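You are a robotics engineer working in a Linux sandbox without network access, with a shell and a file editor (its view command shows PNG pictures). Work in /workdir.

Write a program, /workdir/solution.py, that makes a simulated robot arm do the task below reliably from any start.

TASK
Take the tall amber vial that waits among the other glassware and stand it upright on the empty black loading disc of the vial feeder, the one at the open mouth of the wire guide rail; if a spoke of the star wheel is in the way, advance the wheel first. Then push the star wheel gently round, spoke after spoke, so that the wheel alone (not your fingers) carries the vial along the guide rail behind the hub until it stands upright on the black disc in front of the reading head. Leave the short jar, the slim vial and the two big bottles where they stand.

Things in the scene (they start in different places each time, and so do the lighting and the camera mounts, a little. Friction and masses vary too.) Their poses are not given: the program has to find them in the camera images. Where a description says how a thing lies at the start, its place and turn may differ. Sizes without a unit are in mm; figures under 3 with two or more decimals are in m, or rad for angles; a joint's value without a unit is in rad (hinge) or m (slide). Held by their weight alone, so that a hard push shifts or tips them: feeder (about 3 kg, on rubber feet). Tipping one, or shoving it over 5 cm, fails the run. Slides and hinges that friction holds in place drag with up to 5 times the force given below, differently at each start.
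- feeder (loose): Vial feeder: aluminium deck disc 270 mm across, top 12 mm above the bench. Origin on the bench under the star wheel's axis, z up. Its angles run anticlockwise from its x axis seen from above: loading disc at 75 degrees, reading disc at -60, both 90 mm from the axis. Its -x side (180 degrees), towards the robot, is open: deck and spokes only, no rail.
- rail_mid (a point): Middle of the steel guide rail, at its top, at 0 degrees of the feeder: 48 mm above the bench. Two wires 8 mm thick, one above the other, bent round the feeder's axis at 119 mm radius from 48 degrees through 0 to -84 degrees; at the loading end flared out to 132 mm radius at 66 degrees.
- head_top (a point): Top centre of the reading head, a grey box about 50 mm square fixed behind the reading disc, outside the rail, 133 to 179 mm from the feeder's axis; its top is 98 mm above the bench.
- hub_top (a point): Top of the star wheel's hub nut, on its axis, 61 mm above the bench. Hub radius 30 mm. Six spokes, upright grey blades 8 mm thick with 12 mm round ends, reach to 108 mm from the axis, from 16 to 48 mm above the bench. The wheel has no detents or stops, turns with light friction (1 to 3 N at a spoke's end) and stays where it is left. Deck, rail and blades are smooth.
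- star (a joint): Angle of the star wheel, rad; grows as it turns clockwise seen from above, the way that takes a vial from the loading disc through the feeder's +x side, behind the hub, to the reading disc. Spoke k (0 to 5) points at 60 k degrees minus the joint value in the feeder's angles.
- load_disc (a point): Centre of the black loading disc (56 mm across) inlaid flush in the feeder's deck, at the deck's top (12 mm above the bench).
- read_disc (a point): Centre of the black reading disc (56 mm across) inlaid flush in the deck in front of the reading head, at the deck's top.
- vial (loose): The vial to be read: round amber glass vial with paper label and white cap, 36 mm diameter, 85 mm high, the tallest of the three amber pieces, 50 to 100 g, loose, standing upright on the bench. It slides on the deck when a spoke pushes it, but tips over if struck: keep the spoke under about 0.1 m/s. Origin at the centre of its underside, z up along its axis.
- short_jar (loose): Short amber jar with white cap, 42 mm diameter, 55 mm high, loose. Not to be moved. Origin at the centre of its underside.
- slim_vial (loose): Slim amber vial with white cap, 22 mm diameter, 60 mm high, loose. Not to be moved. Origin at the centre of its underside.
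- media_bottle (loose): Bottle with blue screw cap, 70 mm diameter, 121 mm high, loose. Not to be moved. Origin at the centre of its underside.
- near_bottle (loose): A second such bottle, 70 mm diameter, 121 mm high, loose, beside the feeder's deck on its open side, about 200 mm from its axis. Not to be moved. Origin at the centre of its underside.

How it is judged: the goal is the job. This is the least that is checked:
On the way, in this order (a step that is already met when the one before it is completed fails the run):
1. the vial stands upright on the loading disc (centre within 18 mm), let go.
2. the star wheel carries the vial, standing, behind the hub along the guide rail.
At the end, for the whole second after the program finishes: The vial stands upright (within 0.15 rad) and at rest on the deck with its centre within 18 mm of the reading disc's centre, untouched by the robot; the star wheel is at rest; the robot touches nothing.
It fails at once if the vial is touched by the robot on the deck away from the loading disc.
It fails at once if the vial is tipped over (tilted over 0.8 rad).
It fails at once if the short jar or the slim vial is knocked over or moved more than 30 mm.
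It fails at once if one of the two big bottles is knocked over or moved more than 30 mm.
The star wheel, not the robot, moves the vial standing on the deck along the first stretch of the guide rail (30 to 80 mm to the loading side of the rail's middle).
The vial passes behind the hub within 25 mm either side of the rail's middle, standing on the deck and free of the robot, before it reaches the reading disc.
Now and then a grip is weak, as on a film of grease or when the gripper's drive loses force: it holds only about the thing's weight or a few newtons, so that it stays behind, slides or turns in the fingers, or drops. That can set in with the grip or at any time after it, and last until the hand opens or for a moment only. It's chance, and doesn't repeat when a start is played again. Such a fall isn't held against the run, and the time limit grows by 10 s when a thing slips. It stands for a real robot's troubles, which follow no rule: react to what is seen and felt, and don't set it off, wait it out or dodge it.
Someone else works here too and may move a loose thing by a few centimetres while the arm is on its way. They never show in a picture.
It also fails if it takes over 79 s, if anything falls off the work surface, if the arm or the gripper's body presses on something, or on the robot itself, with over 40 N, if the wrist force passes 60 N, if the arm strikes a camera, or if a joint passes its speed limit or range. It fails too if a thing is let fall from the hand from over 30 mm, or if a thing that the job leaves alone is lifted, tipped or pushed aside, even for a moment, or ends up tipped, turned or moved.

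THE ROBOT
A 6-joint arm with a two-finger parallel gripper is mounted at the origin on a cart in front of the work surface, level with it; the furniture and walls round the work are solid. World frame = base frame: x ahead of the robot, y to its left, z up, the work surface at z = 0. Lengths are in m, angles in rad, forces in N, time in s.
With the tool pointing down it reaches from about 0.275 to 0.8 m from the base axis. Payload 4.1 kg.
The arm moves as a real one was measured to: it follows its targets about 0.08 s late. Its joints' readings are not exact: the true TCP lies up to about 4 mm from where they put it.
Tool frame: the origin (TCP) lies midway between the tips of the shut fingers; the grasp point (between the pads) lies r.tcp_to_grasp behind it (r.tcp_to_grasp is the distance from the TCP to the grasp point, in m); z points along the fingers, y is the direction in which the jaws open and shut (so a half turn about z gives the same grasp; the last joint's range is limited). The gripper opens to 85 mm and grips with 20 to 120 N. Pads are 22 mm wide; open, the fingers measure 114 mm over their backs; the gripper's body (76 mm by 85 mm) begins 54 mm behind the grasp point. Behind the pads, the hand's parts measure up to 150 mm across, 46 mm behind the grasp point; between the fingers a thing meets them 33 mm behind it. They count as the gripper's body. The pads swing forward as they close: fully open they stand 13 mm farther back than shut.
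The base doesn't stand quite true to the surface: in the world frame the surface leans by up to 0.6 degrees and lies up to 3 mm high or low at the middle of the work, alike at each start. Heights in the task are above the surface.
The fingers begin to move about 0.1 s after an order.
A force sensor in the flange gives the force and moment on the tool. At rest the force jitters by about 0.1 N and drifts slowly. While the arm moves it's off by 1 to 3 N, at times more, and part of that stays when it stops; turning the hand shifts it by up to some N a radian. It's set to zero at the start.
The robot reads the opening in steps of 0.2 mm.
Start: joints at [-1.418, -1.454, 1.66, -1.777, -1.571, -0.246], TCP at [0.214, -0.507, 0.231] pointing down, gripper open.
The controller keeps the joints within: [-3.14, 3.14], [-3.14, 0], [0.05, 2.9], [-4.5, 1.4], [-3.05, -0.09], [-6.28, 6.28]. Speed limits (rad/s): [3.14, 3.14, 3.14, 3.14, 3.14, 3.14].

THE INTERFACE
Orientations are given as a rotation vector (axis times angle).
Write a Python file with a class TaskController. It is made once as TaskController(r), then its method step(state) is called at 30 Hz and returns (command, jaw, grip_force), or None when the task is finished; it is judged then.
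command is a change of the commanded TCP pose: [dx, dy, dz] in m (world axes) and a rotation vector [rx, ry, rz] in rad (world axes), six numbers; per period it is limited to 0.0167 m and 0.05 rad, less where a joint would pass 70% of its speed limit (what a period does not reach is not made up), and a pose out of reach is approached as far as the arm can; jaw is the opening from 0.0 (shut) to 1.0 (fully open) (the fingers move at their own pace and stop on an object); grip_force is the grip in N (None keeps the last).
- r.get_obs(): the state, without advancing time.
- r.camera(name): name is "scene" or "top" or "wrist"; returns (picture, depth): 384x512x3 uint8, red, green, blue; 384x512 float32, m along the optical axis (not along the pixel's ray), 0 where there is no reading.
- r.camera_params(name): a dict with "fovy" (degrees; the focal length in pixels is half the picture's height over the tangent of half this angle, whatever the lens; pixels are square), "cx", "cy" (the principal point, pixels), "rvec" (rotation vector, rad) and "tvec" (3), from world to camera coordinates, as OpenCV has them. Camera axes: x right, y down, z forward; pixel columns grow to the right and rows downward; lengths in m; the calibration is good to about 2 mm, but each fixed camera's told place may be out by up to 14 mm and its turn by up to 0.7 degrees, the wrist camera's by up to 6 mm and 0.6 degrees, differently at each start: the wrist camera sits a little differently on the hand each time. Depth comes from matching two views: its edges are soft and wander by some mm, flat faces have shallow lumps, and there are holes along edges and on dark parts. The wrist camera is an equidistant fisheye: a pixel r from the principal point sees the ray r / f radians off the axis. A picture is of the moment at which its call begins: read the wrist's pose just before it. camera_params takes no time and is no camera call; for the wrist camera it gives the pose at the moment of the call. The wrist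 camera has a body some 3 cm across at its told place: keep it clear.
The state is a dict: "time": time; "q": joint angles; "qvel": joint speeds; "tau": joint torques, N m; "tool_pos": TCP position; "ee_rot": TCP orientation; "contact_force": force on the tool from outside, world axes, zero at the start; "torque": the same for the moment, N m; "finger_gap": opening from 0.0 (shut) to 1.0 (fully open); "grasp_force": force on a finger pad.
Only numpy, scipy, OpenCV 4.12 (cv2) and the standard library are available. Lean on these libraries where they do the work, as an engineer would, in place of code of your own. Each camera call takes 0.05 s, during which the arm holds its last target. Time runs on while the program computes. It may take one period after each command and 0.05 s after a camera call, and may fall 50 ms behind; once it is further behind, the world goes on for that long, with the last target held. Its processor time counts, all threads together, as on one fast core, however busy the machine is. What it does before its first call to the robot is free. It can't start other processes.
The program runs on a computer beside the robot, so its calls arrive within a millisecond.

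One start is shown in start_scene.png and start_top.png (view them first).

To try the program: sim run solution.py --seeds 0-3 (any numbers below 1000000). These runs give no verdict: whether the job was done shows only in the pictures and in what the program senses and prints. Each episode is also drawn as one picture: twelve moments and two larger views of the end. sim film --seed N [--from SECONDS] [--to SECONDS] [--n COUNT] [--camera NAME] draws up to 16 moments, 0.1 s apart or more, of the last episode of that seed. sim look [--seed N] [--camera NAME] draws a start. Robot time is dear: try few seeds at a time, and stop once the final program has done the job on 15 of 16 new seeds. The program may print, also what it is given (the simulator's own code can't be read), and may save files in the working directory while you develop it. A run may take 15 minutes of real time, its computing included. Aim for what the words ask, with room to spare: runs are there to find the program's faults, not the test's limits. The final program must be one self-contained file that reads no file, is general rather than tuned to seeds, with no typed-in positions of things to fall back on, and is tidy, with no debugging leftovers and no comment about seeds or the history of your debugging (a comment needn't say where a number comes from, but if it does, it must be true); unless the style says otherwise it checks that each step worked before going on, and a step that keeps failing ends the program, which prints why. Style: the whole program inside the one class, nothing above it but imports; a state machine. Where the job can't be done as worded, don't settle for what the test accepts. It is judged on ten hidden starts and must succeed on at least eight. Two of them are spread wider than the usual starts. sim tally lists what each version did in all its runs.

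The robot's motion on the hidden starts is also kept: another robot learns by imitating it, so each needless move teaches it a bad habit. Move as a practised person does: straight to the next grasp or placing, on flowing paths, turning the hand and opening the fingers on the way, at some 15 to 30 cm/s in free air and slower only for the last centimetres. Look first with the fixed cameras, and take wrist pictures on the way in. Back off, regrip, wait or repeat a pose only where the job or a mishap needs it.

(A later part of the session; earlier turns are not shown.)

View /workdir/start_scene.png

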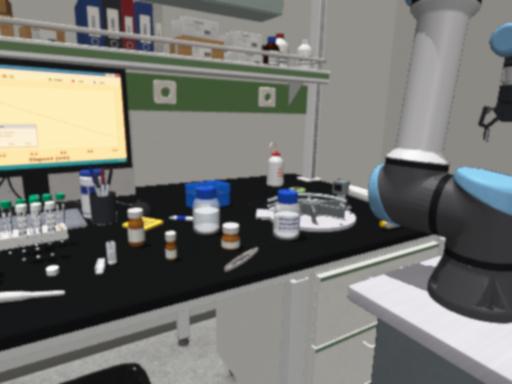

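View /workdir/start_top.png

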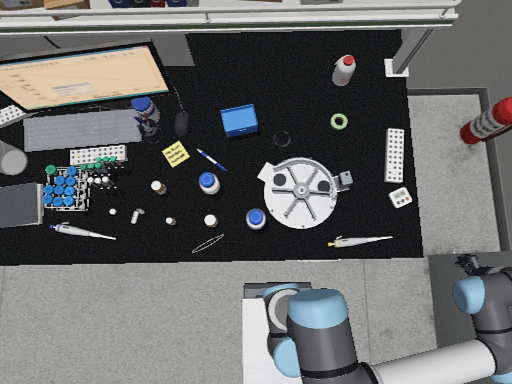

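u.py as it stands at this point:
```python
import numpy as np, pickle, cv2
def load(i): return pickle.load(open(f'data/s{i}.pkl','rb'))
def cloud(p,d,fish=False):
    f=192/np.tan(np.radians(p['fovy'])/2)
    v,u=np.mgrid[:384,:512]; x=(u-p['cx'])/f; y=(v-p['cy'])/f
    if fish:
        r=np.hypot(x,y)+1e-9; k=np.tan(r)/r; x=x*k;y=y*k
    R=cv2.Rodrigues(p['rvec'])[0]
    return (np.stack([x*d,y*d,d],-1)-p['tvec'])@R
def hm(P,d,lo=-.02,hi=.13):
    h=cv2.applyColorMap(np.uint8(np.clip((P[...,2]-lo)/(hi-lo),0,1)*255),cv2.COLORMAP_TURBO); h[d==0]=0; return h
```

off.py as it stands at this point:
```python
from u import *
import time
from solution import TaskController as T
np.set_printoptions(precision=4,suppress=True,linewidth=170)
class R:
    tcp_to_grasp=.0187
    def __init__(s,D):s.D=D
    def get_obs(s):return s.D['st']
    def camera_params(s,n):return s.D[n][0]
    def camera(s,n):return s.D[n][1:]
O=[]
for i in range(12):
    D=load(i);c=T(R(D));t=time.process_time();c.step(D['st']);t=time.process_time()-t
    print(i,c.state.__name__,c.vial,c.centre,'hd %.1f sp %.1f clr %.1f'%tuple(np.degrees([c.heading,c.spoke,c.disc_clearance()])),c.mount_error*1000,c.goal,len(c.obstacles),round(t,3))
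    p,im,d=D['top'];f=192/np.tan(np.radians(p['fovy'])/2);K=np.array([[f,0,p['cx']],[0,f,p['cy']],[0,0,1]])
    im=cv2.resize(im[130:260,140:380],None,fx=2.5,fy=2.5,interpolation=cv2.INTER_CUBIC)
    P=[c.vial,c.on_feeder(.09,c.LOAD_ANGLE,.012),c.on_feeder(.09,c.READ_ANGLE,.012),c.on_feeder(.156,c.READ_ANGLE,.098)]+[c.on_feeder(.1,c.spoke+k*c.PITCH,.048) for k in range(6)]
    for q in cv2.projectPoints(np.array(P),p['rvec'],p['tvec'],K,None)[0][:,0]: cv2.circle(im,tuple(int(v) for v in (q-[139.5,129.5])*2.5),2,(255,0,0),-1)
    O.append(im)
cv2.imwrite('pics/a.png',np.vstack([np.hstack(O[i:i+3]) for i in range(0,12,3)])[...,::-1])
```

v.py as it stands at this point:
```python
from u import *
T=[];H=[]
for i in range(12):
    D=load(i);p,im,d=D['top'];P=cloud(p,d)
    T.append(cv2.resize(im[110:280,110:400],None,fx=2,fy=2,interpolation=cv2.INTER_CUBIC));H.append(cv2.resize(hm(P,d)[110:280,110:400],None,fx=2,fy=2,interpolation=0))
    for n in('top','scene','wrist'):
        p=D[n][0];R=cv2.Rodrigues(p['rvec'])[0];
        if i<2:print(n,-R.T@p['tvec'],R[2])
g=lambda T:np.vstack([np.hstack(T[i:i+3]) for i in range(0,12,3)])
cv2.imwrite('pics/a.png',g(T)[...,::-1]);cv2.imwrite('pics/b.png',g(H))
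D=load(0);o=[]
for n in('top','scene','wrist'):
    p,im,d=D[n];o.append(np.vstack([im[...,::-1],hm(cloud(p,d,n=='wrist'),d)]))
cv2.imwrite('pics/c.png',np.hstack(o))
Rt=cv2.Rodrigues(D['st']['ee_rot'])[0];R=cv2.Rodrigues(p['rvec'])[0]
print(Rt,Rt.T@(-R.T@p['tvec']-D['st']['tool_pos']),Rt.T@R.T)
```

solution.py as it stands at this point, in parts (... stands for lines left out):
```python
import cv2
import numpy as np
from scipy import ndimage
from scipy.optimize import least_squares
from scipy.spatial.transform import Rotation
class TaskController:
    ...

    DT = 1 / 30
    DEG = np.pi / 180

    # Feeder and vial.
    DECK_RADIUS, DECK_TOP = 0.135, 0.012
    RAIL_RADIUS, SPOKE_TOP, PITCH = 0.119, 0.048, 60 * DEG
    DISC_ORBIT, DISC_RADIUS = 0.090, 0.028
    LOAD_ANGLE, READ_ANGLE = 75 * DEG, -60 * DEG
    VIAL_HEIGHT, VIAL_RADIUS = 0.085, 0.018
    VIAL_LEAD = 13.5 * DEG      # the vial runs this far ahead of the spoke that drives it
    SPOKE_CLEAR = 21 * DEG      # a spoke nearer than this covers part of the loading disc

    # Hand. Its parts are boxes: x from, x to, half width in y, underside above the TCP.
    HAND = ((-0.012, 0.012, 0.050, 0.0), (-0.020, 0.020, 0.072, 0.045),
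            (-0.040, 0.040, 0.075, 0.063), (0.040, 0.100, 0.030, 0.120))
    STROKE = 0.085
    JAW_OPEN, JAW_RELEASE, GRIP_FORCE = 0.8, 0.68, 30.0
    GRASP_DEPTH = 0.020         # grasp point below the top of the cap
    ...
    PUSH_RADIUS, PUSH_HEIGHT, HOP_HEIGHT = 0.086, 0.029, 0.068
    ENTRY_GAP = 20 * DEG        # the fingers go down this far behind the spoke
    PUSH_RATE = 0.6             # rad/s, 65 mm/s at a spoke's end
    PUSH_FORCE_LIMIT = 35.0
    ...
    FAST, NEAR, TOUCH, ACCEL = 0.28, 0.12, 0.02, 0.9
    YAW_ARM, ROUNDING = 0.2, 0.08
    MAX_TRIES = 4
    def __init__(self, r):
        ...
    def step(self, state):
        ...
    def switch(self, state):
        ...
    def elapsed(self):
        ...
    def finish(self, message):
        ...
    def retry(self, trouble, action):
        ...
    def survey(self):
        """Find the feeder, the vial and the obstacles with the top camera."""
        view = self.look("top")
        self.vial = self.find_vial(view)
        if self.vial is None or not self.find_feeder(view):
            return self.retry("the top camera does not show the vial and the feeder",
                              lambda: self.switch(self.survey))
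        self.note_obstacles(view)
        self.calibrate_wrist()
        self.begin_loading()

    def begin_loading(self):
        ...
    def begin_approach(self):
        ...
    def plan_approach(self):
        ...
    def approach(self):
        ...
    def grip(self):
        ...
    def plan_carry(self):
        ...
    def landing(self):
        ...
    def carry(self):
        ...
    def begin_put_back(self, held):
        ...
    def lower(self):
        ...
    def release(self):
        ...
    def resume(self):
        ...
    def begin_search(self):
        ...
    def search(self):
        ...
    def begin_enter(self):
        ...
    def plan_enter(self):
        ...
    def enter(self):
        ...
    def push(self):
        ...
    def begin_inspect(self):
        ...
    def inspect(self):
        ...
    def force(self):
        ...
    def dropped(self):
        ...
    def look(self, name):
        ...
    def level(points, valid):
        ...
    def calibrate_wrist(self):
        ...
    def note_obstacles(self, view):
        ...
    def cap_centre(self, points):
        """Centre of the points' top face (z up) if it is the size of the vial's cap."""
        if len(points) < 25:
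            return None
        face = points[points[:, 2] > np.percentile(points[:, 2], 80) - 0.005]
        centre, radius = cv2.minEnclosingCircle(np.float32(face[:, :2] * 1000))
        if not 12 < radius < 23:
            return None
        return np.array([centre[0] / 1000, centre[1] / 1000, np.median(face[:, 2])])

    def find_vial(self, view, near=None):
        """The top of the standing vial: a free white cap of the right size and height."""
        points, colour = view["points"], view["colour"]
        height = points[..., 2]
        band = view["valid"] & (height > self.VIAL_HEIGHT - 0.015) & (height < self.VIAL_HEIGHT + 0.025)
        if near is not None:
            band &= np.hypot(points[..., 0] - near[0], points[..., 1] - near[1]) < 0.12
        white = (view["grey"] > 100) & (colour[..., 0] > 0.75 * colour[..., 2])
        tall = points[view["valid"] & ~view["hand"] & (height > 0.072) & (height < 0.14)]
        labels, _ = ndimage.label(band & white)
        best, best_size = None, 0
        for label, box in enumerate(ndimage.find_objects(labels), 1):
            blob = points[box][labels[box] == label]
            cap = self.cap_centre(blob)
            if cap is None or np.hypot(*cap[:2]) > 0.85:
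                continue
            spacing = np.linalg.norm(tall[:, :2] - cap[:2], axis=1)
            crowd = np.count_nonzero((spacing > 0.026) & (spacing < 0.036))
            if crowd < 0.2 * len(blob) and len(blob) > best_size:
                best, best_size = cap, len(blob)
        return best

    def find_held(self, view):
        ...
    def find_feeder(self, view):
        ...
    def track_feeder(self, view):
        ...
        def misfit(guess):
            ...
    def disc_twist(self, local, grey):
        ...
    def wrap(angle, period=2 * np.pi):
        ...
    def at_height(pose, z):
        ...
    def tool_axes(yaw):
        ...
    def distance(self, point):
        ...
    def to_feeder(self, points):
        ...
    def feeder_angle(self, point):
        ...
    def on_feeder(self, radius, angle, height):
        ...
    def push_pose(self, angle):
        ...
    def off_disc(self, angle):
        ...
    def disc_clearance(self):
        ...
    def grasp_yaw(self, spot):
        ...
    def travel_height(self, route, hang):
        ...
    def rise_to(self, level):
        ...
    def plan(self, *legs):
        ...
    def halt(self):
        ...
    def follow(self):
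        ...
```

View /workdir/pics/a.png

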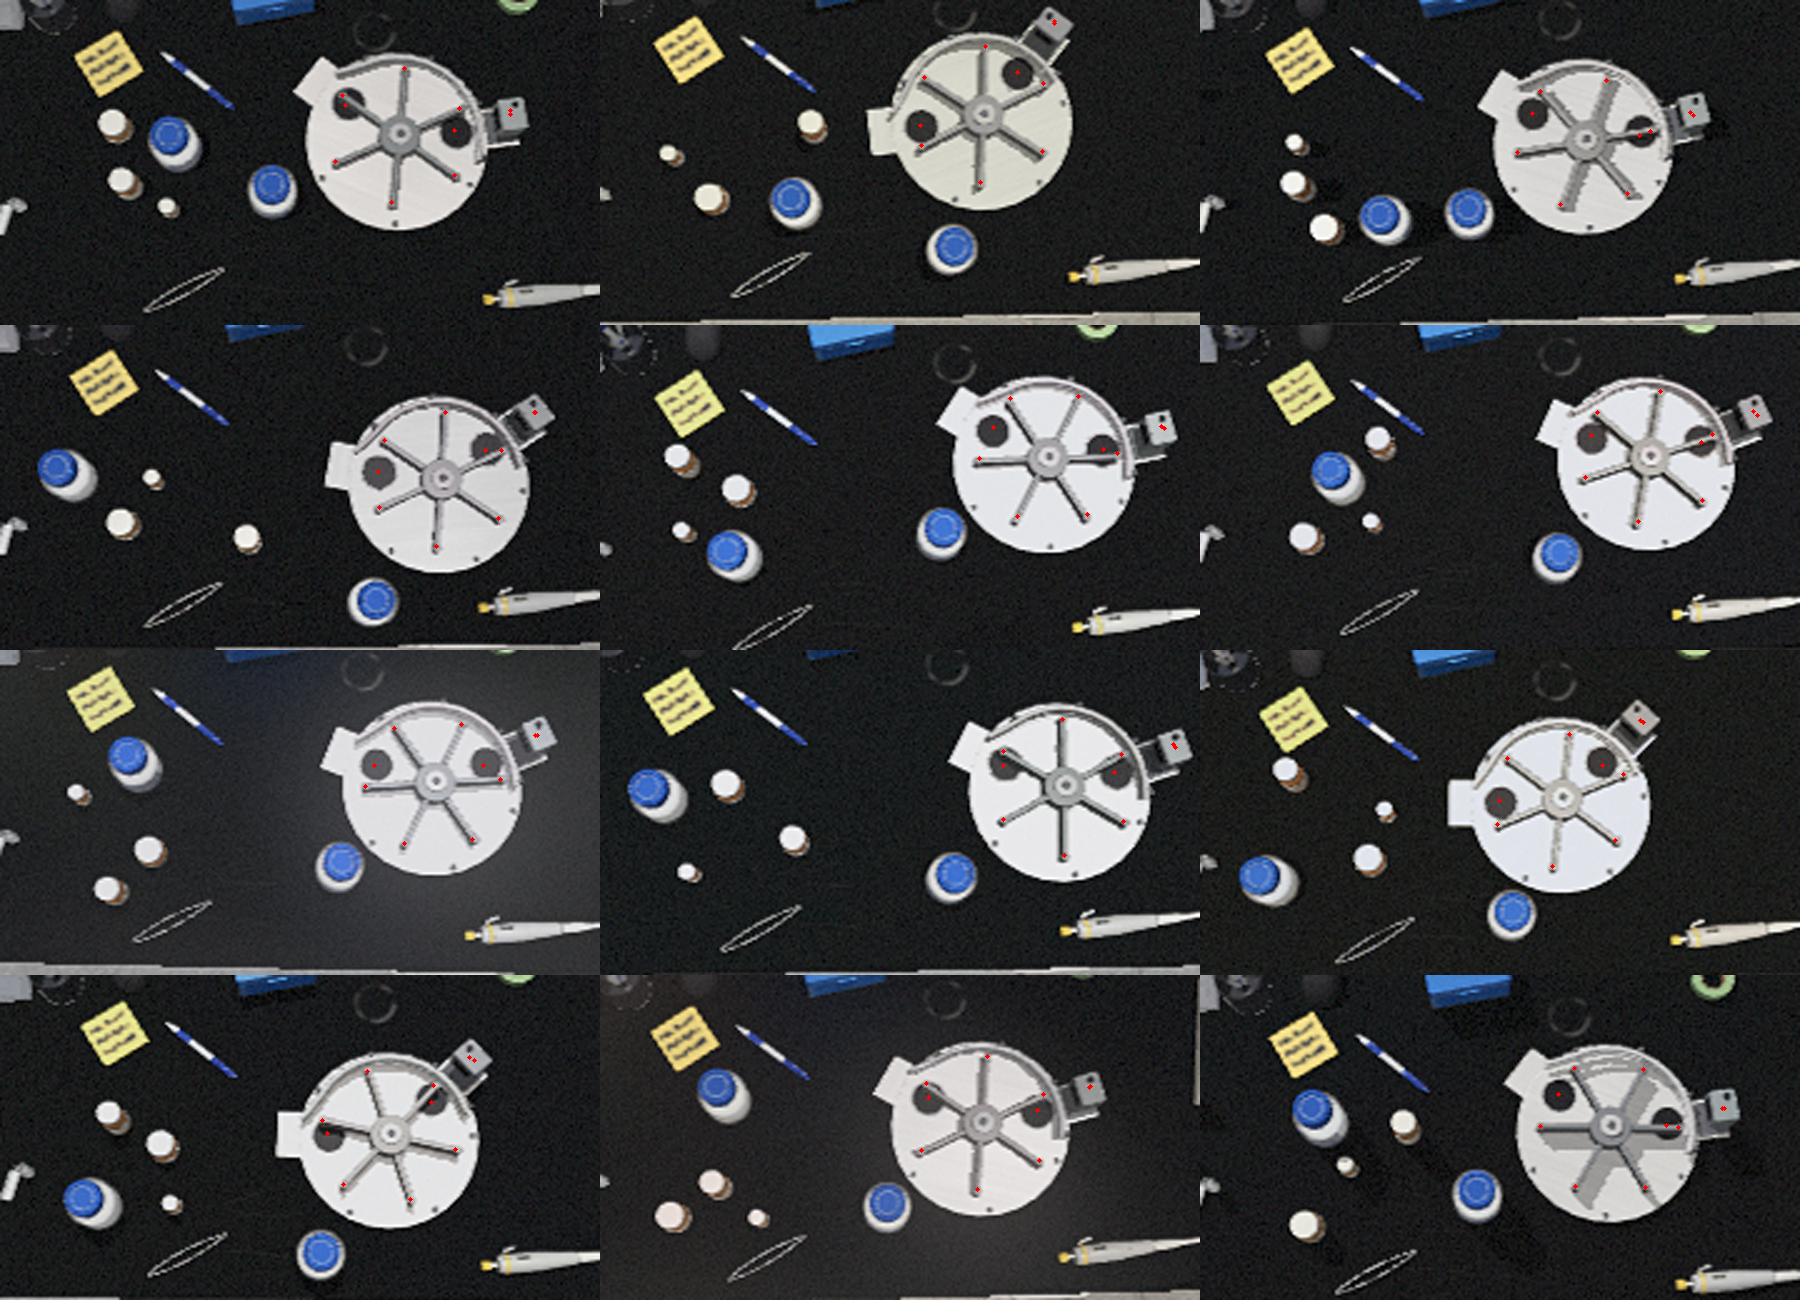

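```bash
cd /workdir; python3 - <<'E'
s=open('solution.py').read()
s=s.replace('''        self.vial = self.find_vial(view)
        if self.vial is None or not self.find_feeder(view):
''','''        self.vial = self.find_vial(view) if self.find_feeder(view) else None
        if self.vial is None:
''')
s=s.replace('''        best, best_size = None, 0
''','''        head = self.on_feeder(self.HEAD_ORBIT, self.READ_ANGLE, 0.0)
        best, best_size = None, 0
''')
s=s.replace('''np.hypot(*cap[:2]) > 0.85:''','''np.hypot(*cap[:2]) > 0.85 or np.hypot(*(cap - head)[:2]) < 0.04:''')
s=s.replace("DISC_ORBIT, DISC_RADIUS = 0.090, 0.028","DISC_ORBIT, DISC_RADIUS, HEAD_ORBIT = 0.090, 0.028, 0.156")
open('solution.py','w').write(s)
open('dbg.py','w').write(s.replace("            if crowd <","            print('   cand',cap,len(blob),crowd,np.median(view['grey'][box][labels[box]==label]))\n            if crowd <").replace("        if not 12 <","        print('r%.1f'%radius,end=' ')\n        if not 12 <"))
E
sed 's/from solution/from dbg/' off.py > off2.py; python3 off2.py | cut -c1-150
cat > tail.txt <<'E'


import pickle, os, time as _t
Base = TaskController
np.set_printoptions(precision=4, suppress=True, linewidth=200)
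class Rec:
    def __init__(s, r): s.r=r; s.tcp_to_grasp=r.tcp_to_grasp; s.pics=[]
    def get_obs(s): s.o=s.r.get_obs(); return s.o
    def camera_params(s,n): s.p=s.r.camera_params(n); return s.p
    def camera(s,n):
        x=s.r.camera(n); s.pics.append((n,s.o,s.p)+tuple(x)); return x
class TaskController(Base):
    def __init__(s,r): Base.__init__(s,Rec(r)); s.log=[]
    def p(s,*a): print('%.2f'%s.obs['time'],*a)
    def switch(s,st): s.p('>',st.__name__,'gap %.1f F'%(s.obs['finger_gap']*85),s.force().round(1)); Base.switch(s,st)
    def track_feeder(s,v):
        k=Base.track_feeder(s,v); s.p('  feeder',k,s.centre,'hd %.1f sp %.1f lag %.1f'%tuple(np.degrees([s.heading,s.spoke,s.finger_lag])),'bench %.4f'%s.bench); return k
    def find_vial(s,v,near=None):
        k=Base.find_vial(s,v,near); s.p('  vial',k); return k
    def find_held(s,v):
        k=Base.find_held(s,v); s.p('  held',k); return k
    def step(s,st):
        t=_t.process_time(); o=Base.step(s,st); t=_t.process_time()-t
        s.log.append((st,s.pose.copy(),s.state and s.state.__name__,t))
        if o is None:
            fn='data/r%d.pkl'%len([f for f in os.listdir('data') if f[0]=='r'])
            pickle.dump((s.log,s.r.pics,s.mount_error),open(fn,'wb')); print(fn)
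        return o
E
cat > go.sh <<'E'
cat solution.py tail.txt > dev.py; sim run dev.py --seeds $1
E
```

```text
r22.5 r28.6 r13.9    cand [0.5031 0.3635 0.0826] 61 0 221.0
r27.6 0 enter [0.5031 0.3635 0.0826] [ 0.5741 -0.0294] hd -20.9 sp 14.3 clr 0.7 [-2.7727  1.5776 -1.6804] [ 0.4904 -0.0493  0.0302  0.0421] 4258 0.037
r19.9 r13.7    cand [0.5421 0.2297 0.0837] 52 0 229.0
r28.2 r27.8 1 enter [0.5421 0.2297 0.0837] [ 0.5579 -0.0141] hd 20.4 sp -24.3 clr 20.7 [-1.8024 -4.4699 -1.0511] [ 0.5372 -0.0976  0.0299  1.1349] 438
r22.0 r13.3    cand [0.4924 0.3998 0.0855] 58 0 241.0
r28.4 r29.1 2 enter [0.4924 0.3998 0.0855] [ 0.5477 -0.0214] hd -21.0 sp -1.5 clr 16.5 [-4.129   0.2149  0.9018] [ 0.4618 -0.0177  0.0296 -0.2358] 426
r20.9 r28.1 r14.1    cand [0.4346 0.1748 0.0858] 65 0 235.0
r28.9 3 approach [0.4346 0.1748 0.0858] [ 0.5213 -0.1119] hd 3.5 sp -9.3 clr 24.3 [ 0.8234 -0.2275 -2.6578] [0.4346 0.1748 0.0471 0.0616] 4615 0.029
r21.8 r14.5    cand [0.578  0.4063 0.0839] 60 0 230.0
r29.0 r25.3 4 approach [0.578  0.4063 0.0839] [ 0.5652 -0.1211] hd -21.6 sp -8.5 clr 23.5 [ 1.5415 -0.4104  4.2429] [0.578  0.4063 0.0452 0.1462] 4597
r20.6 r13.9    cand [0.5902 0.272  0.084 ] 50 0 229.0
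r29.2 r29.2 5 enter [0.5902 0.272  0.084 ] [ 0.5611 -0.1246] hd -13.0 sp 0.3 clr 14.7 [4.6755 0.89   1.5515] [ 0.4758 -0.1355  0.0299 -0.0651] 4474 0.
r21.6 r29.2 r30.7 r12.3    cand [0.3833 0.3574 0.0864] 57 0 225.0
6 approach [0.3833 0.3574 0.0864] [ 0.555  -0.1068] hd -6.0 sp -19.1 clr 25.9 [ 0.3843  1.355  -3.6121] [ 0.3833  0.3574  0.0477 -0.1047] 4534 0.036
r22.1 r30.6 r12.9    cand [0.4691 0.2284 0.0857] 55 0 234.0
r28.5 7 enter [0.4691 0.2284 0.0857] [ 0.5446 -0.159 ] hd -11.5 sp 10.1 clr 4.9 [ 0.3997 -2.1839 -1.5   ] [ 0.4631 -0.1864  0.03    0.1323] 4715 0.036
r16.2 r21.4 r13.8    cand [0.5884 0.389  0.084 ] 55 0 229.0
r30.4 r28.2 8 approach [0.5884 0.389  0.084 ] [ 0.5411 -0.0049] hd 9.6 sp -19.3 clr 25.7 [-1.0091 -2.6696 -1.933 ] [0.5884 0.389  0.0453 0.168 ] 4579 
r19.9 r12.8    cand [0.5566 0.3973 0.0847] 53 0 229.0
r28.2 r27.7 9 enter [0.5566 0.3973 0.0847] [ 0.5346 -0.0105] hd 9.6 sp 8.1 clr 6.9 [ 0.3727  1.8625 -1.0701] [ 0.4666 -0.0631  0.0298  0.4662] 4251 0.
r29.1 r21.2 r12.6    cand [0.4507 0.3527 0.0847] 54 0 224.0
r29.0 10 enter [0.4507 0.3527 0.0847] [ 0.5315 -0.039 ] hd -16.2 sp 9.3 clr 5.7 [-3.1619 -4.2532  2.5766] [ 0.4477 -0.0585  0.0304  0.0368] 4411 0.037
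r21.0 r28.7 r12.9    cand [0.5335 0.2413 0.0841] 55 0 230.0
r28.6 11 approach [0.5335 0.2413 0.0841] [ 0.5392 -0.0544] hd -22.6 sp -6.9 clr 21.9 [-4.536   1.0453  2.6822] [0.5335 0.2413 0.0454 0.0416] 4855 0.03
```

```bash
cd /workdir; sed -i 's/if not 12 < radius < 23/if not 9 < radius < 22/' solution.py; sh go.sh 0; ls pics
```

```text
seed 0: ran (19.45 s)
  peaks (forces smoothed over 0.04 s; joint_speed as a share of its limit): {'wrist_N': 5.52, 'joint_speed': 0.46}
  printed:
    0.00   feeder True [ 0.5741 -0.0294] hd -20.9 sp 14.3 lag 11.0 bench 0.0012
    0.00   vial [0.5031 0.3635 0.0826]
    0.00 > enter gap 85.1 F [0. 0. 0.]
    2.20   feeder True [ 0.5661 -0.0338] hd -20.4 sp 14.1 lag 11.0 bench -0.0026
    3.35 > push gap 0.0 F [ 0.9 -1.5  0.1]
    4.75   feeder True [ 0.5664 -0.0336] hd -21.2 sp -14.3 lag 11.0 bench -0.0021
    4.75 > approach gap -0.0 F [ 1.1 -3.1 -0.7]
    6.33   vial [0.4956 0.3611 0.082 ]
    7.38   vial [0.4965 0.3616 0.0816]
    8.10 > grip gap 67.9 F [ 0.2  0.9 -0.6]
    8.50   held None
    Trying again: the vial is not seen in the hand.
    8.50 > search gap 33.7 F [-0.1  0.3  2.4]
    9.52   vial [0.4978 0.3623 0.0814]
    9.52 > approach gap 67.9 F [-0.3 -0.1 -0.6]
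    9.60   vial [0.4975 0.3622 0.0815]
    10.58   vial [0.4967 0.362  0.0815]
    11.30 > grip gap 67.9 F [-0.5 -0.1 -1. ]
    11.70   held None
    Trying again: the vial is not seen in the hand.
    11.70 > search gap 33.7 F [-0.2  0.1  1.6]
    12.72   vial [0.4978 0.3622 0.0815]
    12.72 > approach gap 67.9 F [-0.1  0.3 -0.6]
    12.80   vial [0.4978 0.3625 0.0814]
    13.78   vial [0.4969 0.3619 0.0815]
    14.50 > grip gap 67.9 F [ 0.   0.3 -1.1]
    14.90   held None
    Trying again: the vial is not seen in the hand.
    14.90 > search gap 33.7 F [-0.2 -0.5  1.5]
    15.92   vial [0.4979 0.3625 0.0813]
    15.92 > approach gap 67.9 F [ 0.2  0.2 -1. ]
    16.00   vial [0.4977 0.362  0.0813]
    16.98   vial [0.4979 0.3621 0.0816]
    17.70 > grip gap 67.9 F [-1.2  0.3 -1.4]
    18.10   held None
    Giving up: the vial is not seen in the hand.
    data/r0.pkl
seed 0 drawn, picture: /workdir/pics/film_13_0.png
1 run
a.png
b.png
c.png
film_13_0.png
```

```bash
cd /workdir; cat > w.py <<'E'
from u import *
import sys
log,pics,me=pickle.load(open(f'data/r{sys.argv[1]}.pkl','rb'))
a,b=int(sys.argv[2]),int(sys.argv[3]);o=[]
for n,st,p,im,d in pics[a:b]:
    im=im[...,::-1].copy();cv2.putText(im,'%.2f'%st['time'],(5,20),0,.6,(0,0,255),2)
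    o.append(np.vstack([im,hm(cloud(p,d,n=='wrist'),d)]))
while len(o)%4:o.append(o[0]*0)
cv2.imwrite('pics/a.png',np.vstack([np.hstack(o[i:i+4]) for i in range(0,len(o),4)]))
E
python3 w.py 0 2 10
```

View /workdir/pics/a.png

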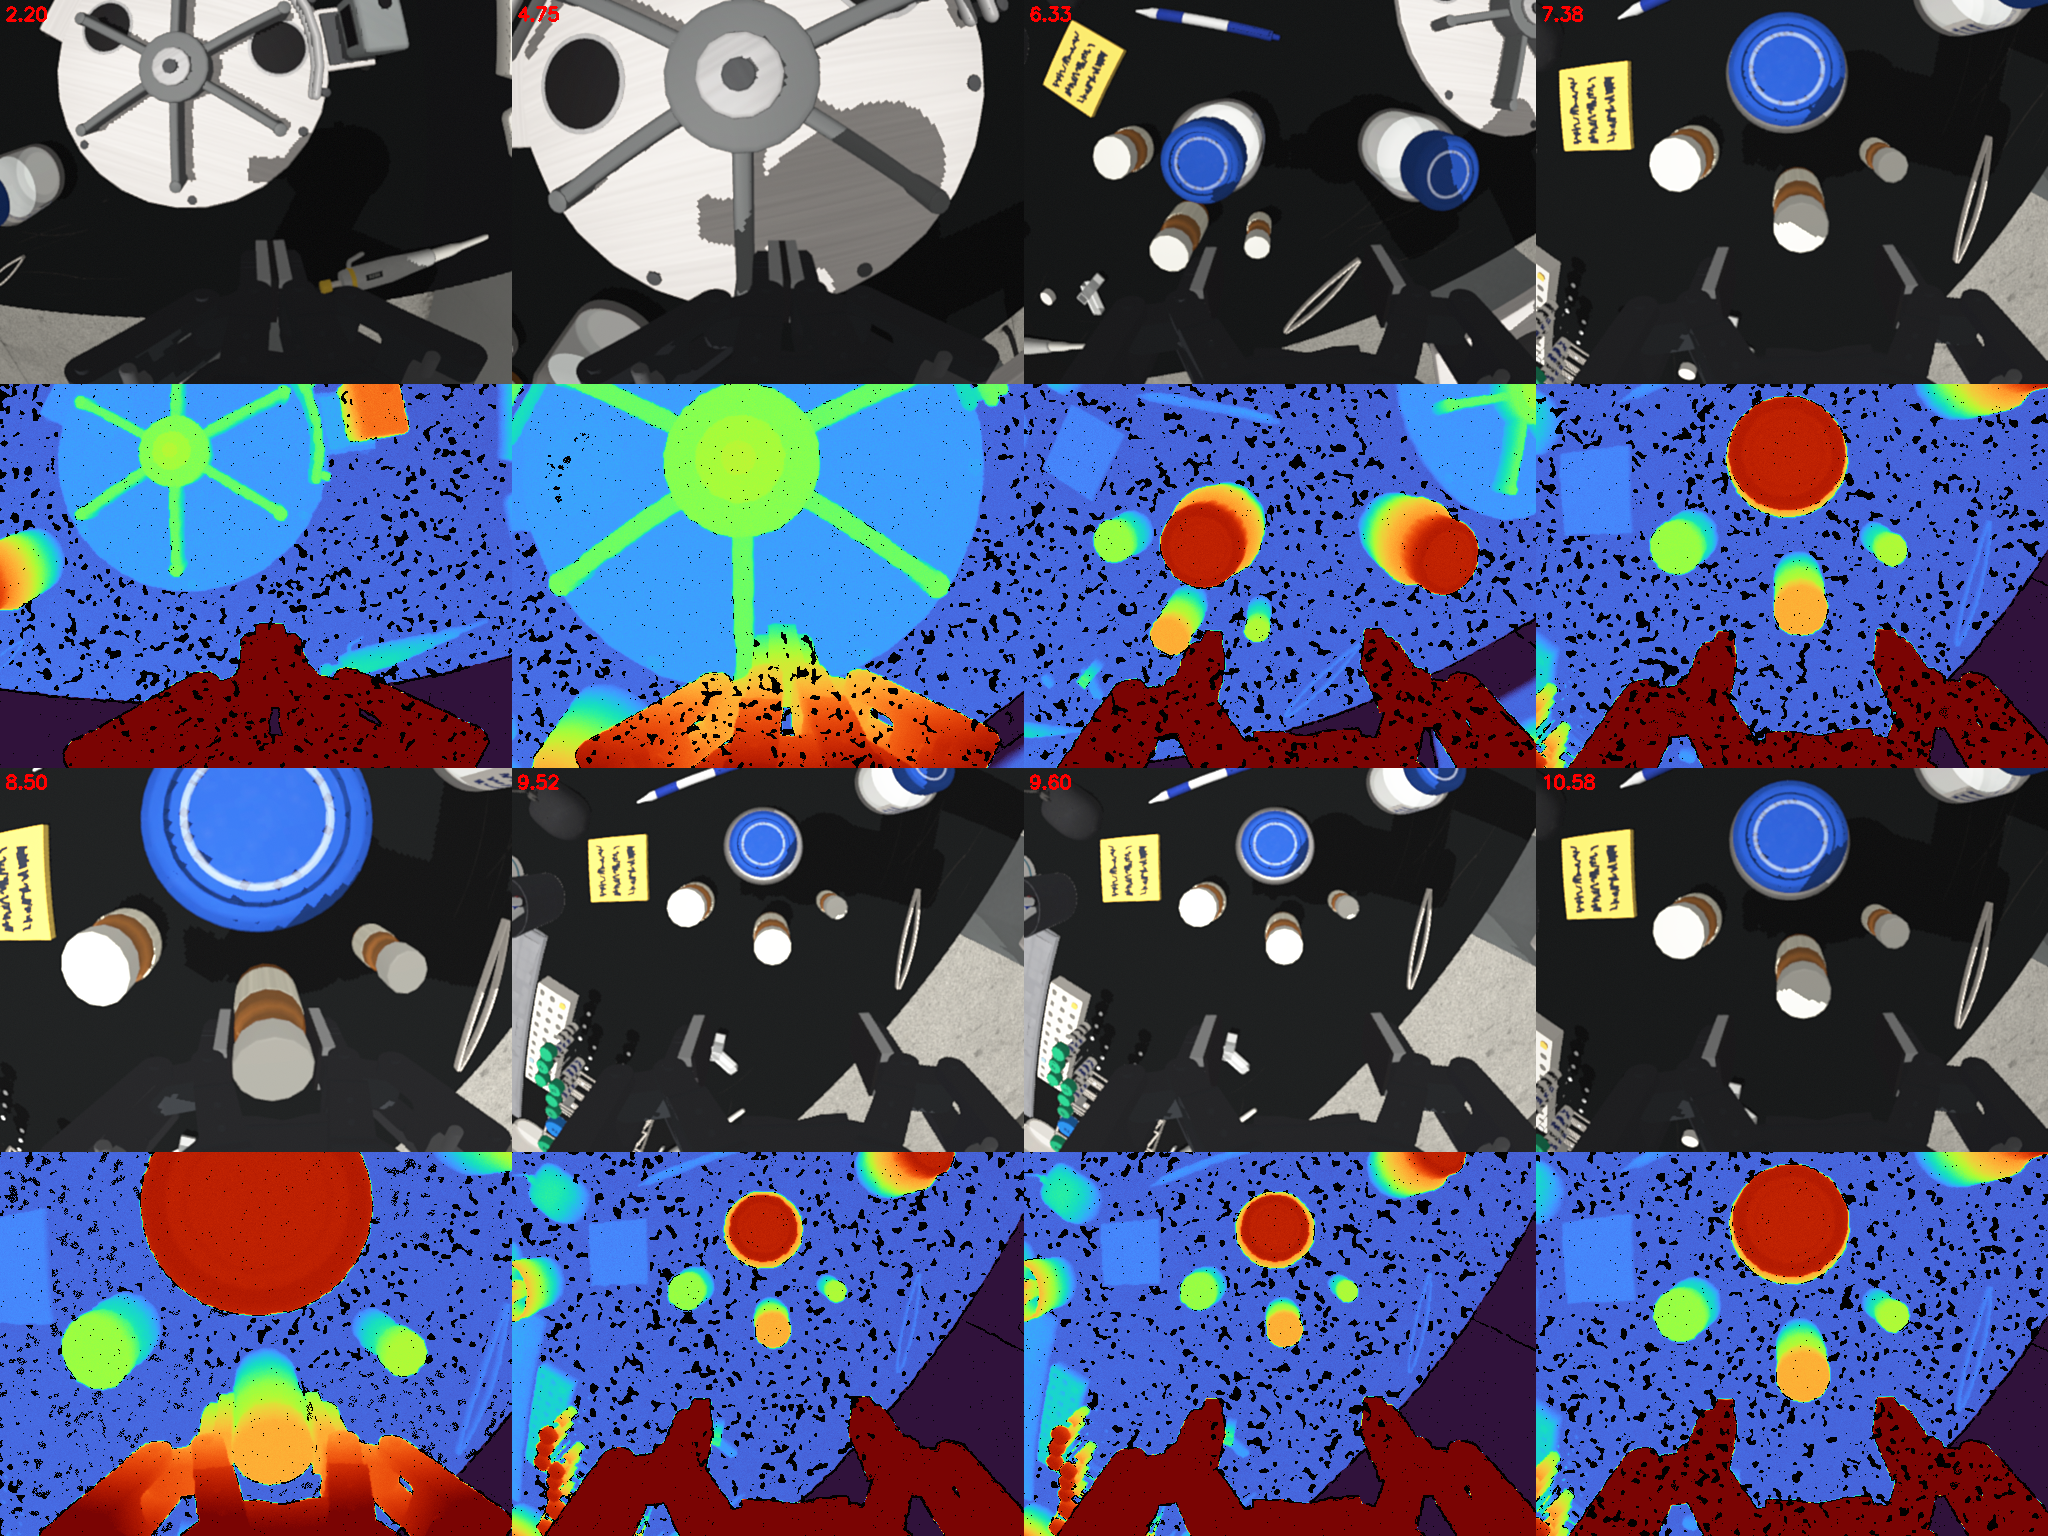

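```bash
cd /workdir; cat > rp.py <<'E'
from u import *
from solution import TaskController as T
np.set_printoptions(precision=4,suppress=True,linewidth=170)
class R:
    tcp_to_grasp=.0187
    def get_obs(s):return s.x[1]
    def camera_params(s,n):return s.x[2]
    def camera(s,n):return s.x[3:]
def run(k):
    log,pics,me=pickle.load(open(f'data/r{k}.pkl','rb'));c=T(R());c.mount_error=me
    def view(i): c.r.x=pics[i];c.obs=pics[i][1];return c.look(pics[i][0])
    c.find_feeder(view(0))
    return c,view,log,pics
E
python3 - <<'E'
from rp import *
c,view,log,pics=run(0);v=view(6)
P=v['tool'][v['valid']];g=v['grey'][v['valid']]
m=np.all(np.abs(P-[0,0,-.02])<[.05,.04,.06],1);im=np.full((700,1400,3),(80,0,0),np.uint8)
for q,k in zip(P[m]*5000,g[m]):
    col=(0,int(k),0) if k>100 else (int(k)+40,)*3
    cv2.circle(im,(int(300+q[1]),int(450+q[2])),1,col);cv2.circle(im,(int(900+q[0]),int(450+q[2])),1,col)
cv2.imwrite('pics/a.png',im)
for st,p,s,t in log:
    if 7.9<st['time']<8.9: print(round(st['time'],2),s,st['tool_pos']-p[:3],round(st['finger_gap']*85,1),round(st['grasp_force'],1),st['contact_force'],round(t,3))
print(sorted([round(l[3],3) for l in log])[-15:])
E
```

View /workdir/pics/a.png

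```text
7.93 approach [0.     0.     0.0104] 67.9 0.0 [-1.0353  1.3565  0.2578] 0.0
7.97 approach [ 0.     -0.      0.0082] 67.9 0.0 [-1.3437  0.1303 -0.1028] 0.0
8.0 approach [-0.0001 -0.0001  0.0054] 67.9 0.0 [-1.7301  0.3731 -0.5546] 0.0
8.03 approach [-0.0002 -0.0001  0.0031] 67.9 0.0 [-1.1934 -0.0457 -1.0858] 0.0
8.07 approach [-0.0002 -0.0001  0.0014] 67.9 0.0 [-1.3807  0.5956 -0.6787] 0.0
8.1 grip [-0.0002 -0.0001  0.0004] 67.9 0.0 [-0.7008  0.9592 -0.2077] 0.0
8.13 grip [-0.0002 -0.0001 -0.    ] 67.9 0.0 [-0.9369  0.2524 -0.6263] 0.0
8.17 grip [-0.0001 -0.0001 -0.0001] 67.9 0.0 [-1.2991  0.4014  0.0696] 0.0
8.2 grip [-0.0001 -0.     -0.0001] 67.9 0.0 [-0.9849  0.2666  0.1404] 0.0
8.23 grip [-0.     -0.     -0.0001] 64.6 0.0 [-0.9722  0.3732  0.3699] 0.0
8.27 grip [-0.     -0.     -0.0001] 59.8 0.0 [-1.3229  0.6199  0.2387] 0.0
8.3 grip [-0. -0. -0.] 55.0 0.0 [-0.9826  0.3302  0.0245] 0.0
8.33 grip [-0. -0. -0.] 50.0 0.0 [-1.1421 -0.2067  0.2069] 0.0
8.37 grip [-0. -0. -0.] 44.9 0.0 [-1.2768  0.1198  0.11  ] 0.0
8.4 grip [ 0. -0.  0.] 39.9 0.0 [-1.2942 -0.0202  0.1576] 0.0
8.43 grip [-0. -0. -0.] 34.9 4.5 [0.7657 1.3931 2.4799] 0.0
8.47 grip [0.0002 0.0001 0.0003] 33.7 29.9 [-1.664   0.2023  3.0594] 0.0
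8.5 search [ 0.0002  0.0001 -0.0008] 33.7 29.8 [-0.9472  0.447   2.8147] 0.007
8.58 search [ 0.0001  0.0001 -0.0027] 33.7 29.7 [-0.7568  0.8355  1.2702] 0.0
8.62 search [-0.     -0.     -0.0055] 33.7 29.9 [-1.289  -0.5234 -1.8457] 0.0
8.65 search [-0.0002 -0.0001 -0.0086] 33.7 29.9 [-1.2506 -0.6279 -2.528 ] 0.0
8.68 search [-0.0003 -0.0002 -0.0117] 37.2 0.0 [-1.4016 -0.044  -2.1055] 0.0
8.72 search [-0.0003 -0.0002 -0.0147] 42.0 0.0 [-0.8358 -0.1637 -0.8789] 0.0
8.75 search [-0.0003 -0.0002 -0.0177] 46.8 0.0 [-0.4925  0.6105 -1.7573] 0.0
8.78 search [-0.0003 -0.0001 -0.0207] 51.8 0.0 [-0.0625  0.3575 -1.4873] 0.0
8.82 search [-0.0003 -0.0001 -0.0237] 56.6 0.0 [-1.7133  0.9001 -2.6552] 0.0
8.85 search [-0.0002 -0.0001 -0.026 ] 61.5 0.0 [-1.8845  0.6552 -2.4382] 0.0
8.88 search [-0.0002 -0.0001 -0.0273] 66.3 0.0 [-1.5486  0.2597 -2.0589] 0.0
[0.005, 0.005, 0.006, 0.006, 0.007, 0.007, 0.007, 0.007, 0.008, 0.008, 0.008, 0.009, 0.009, 0.01, 0.058]
```

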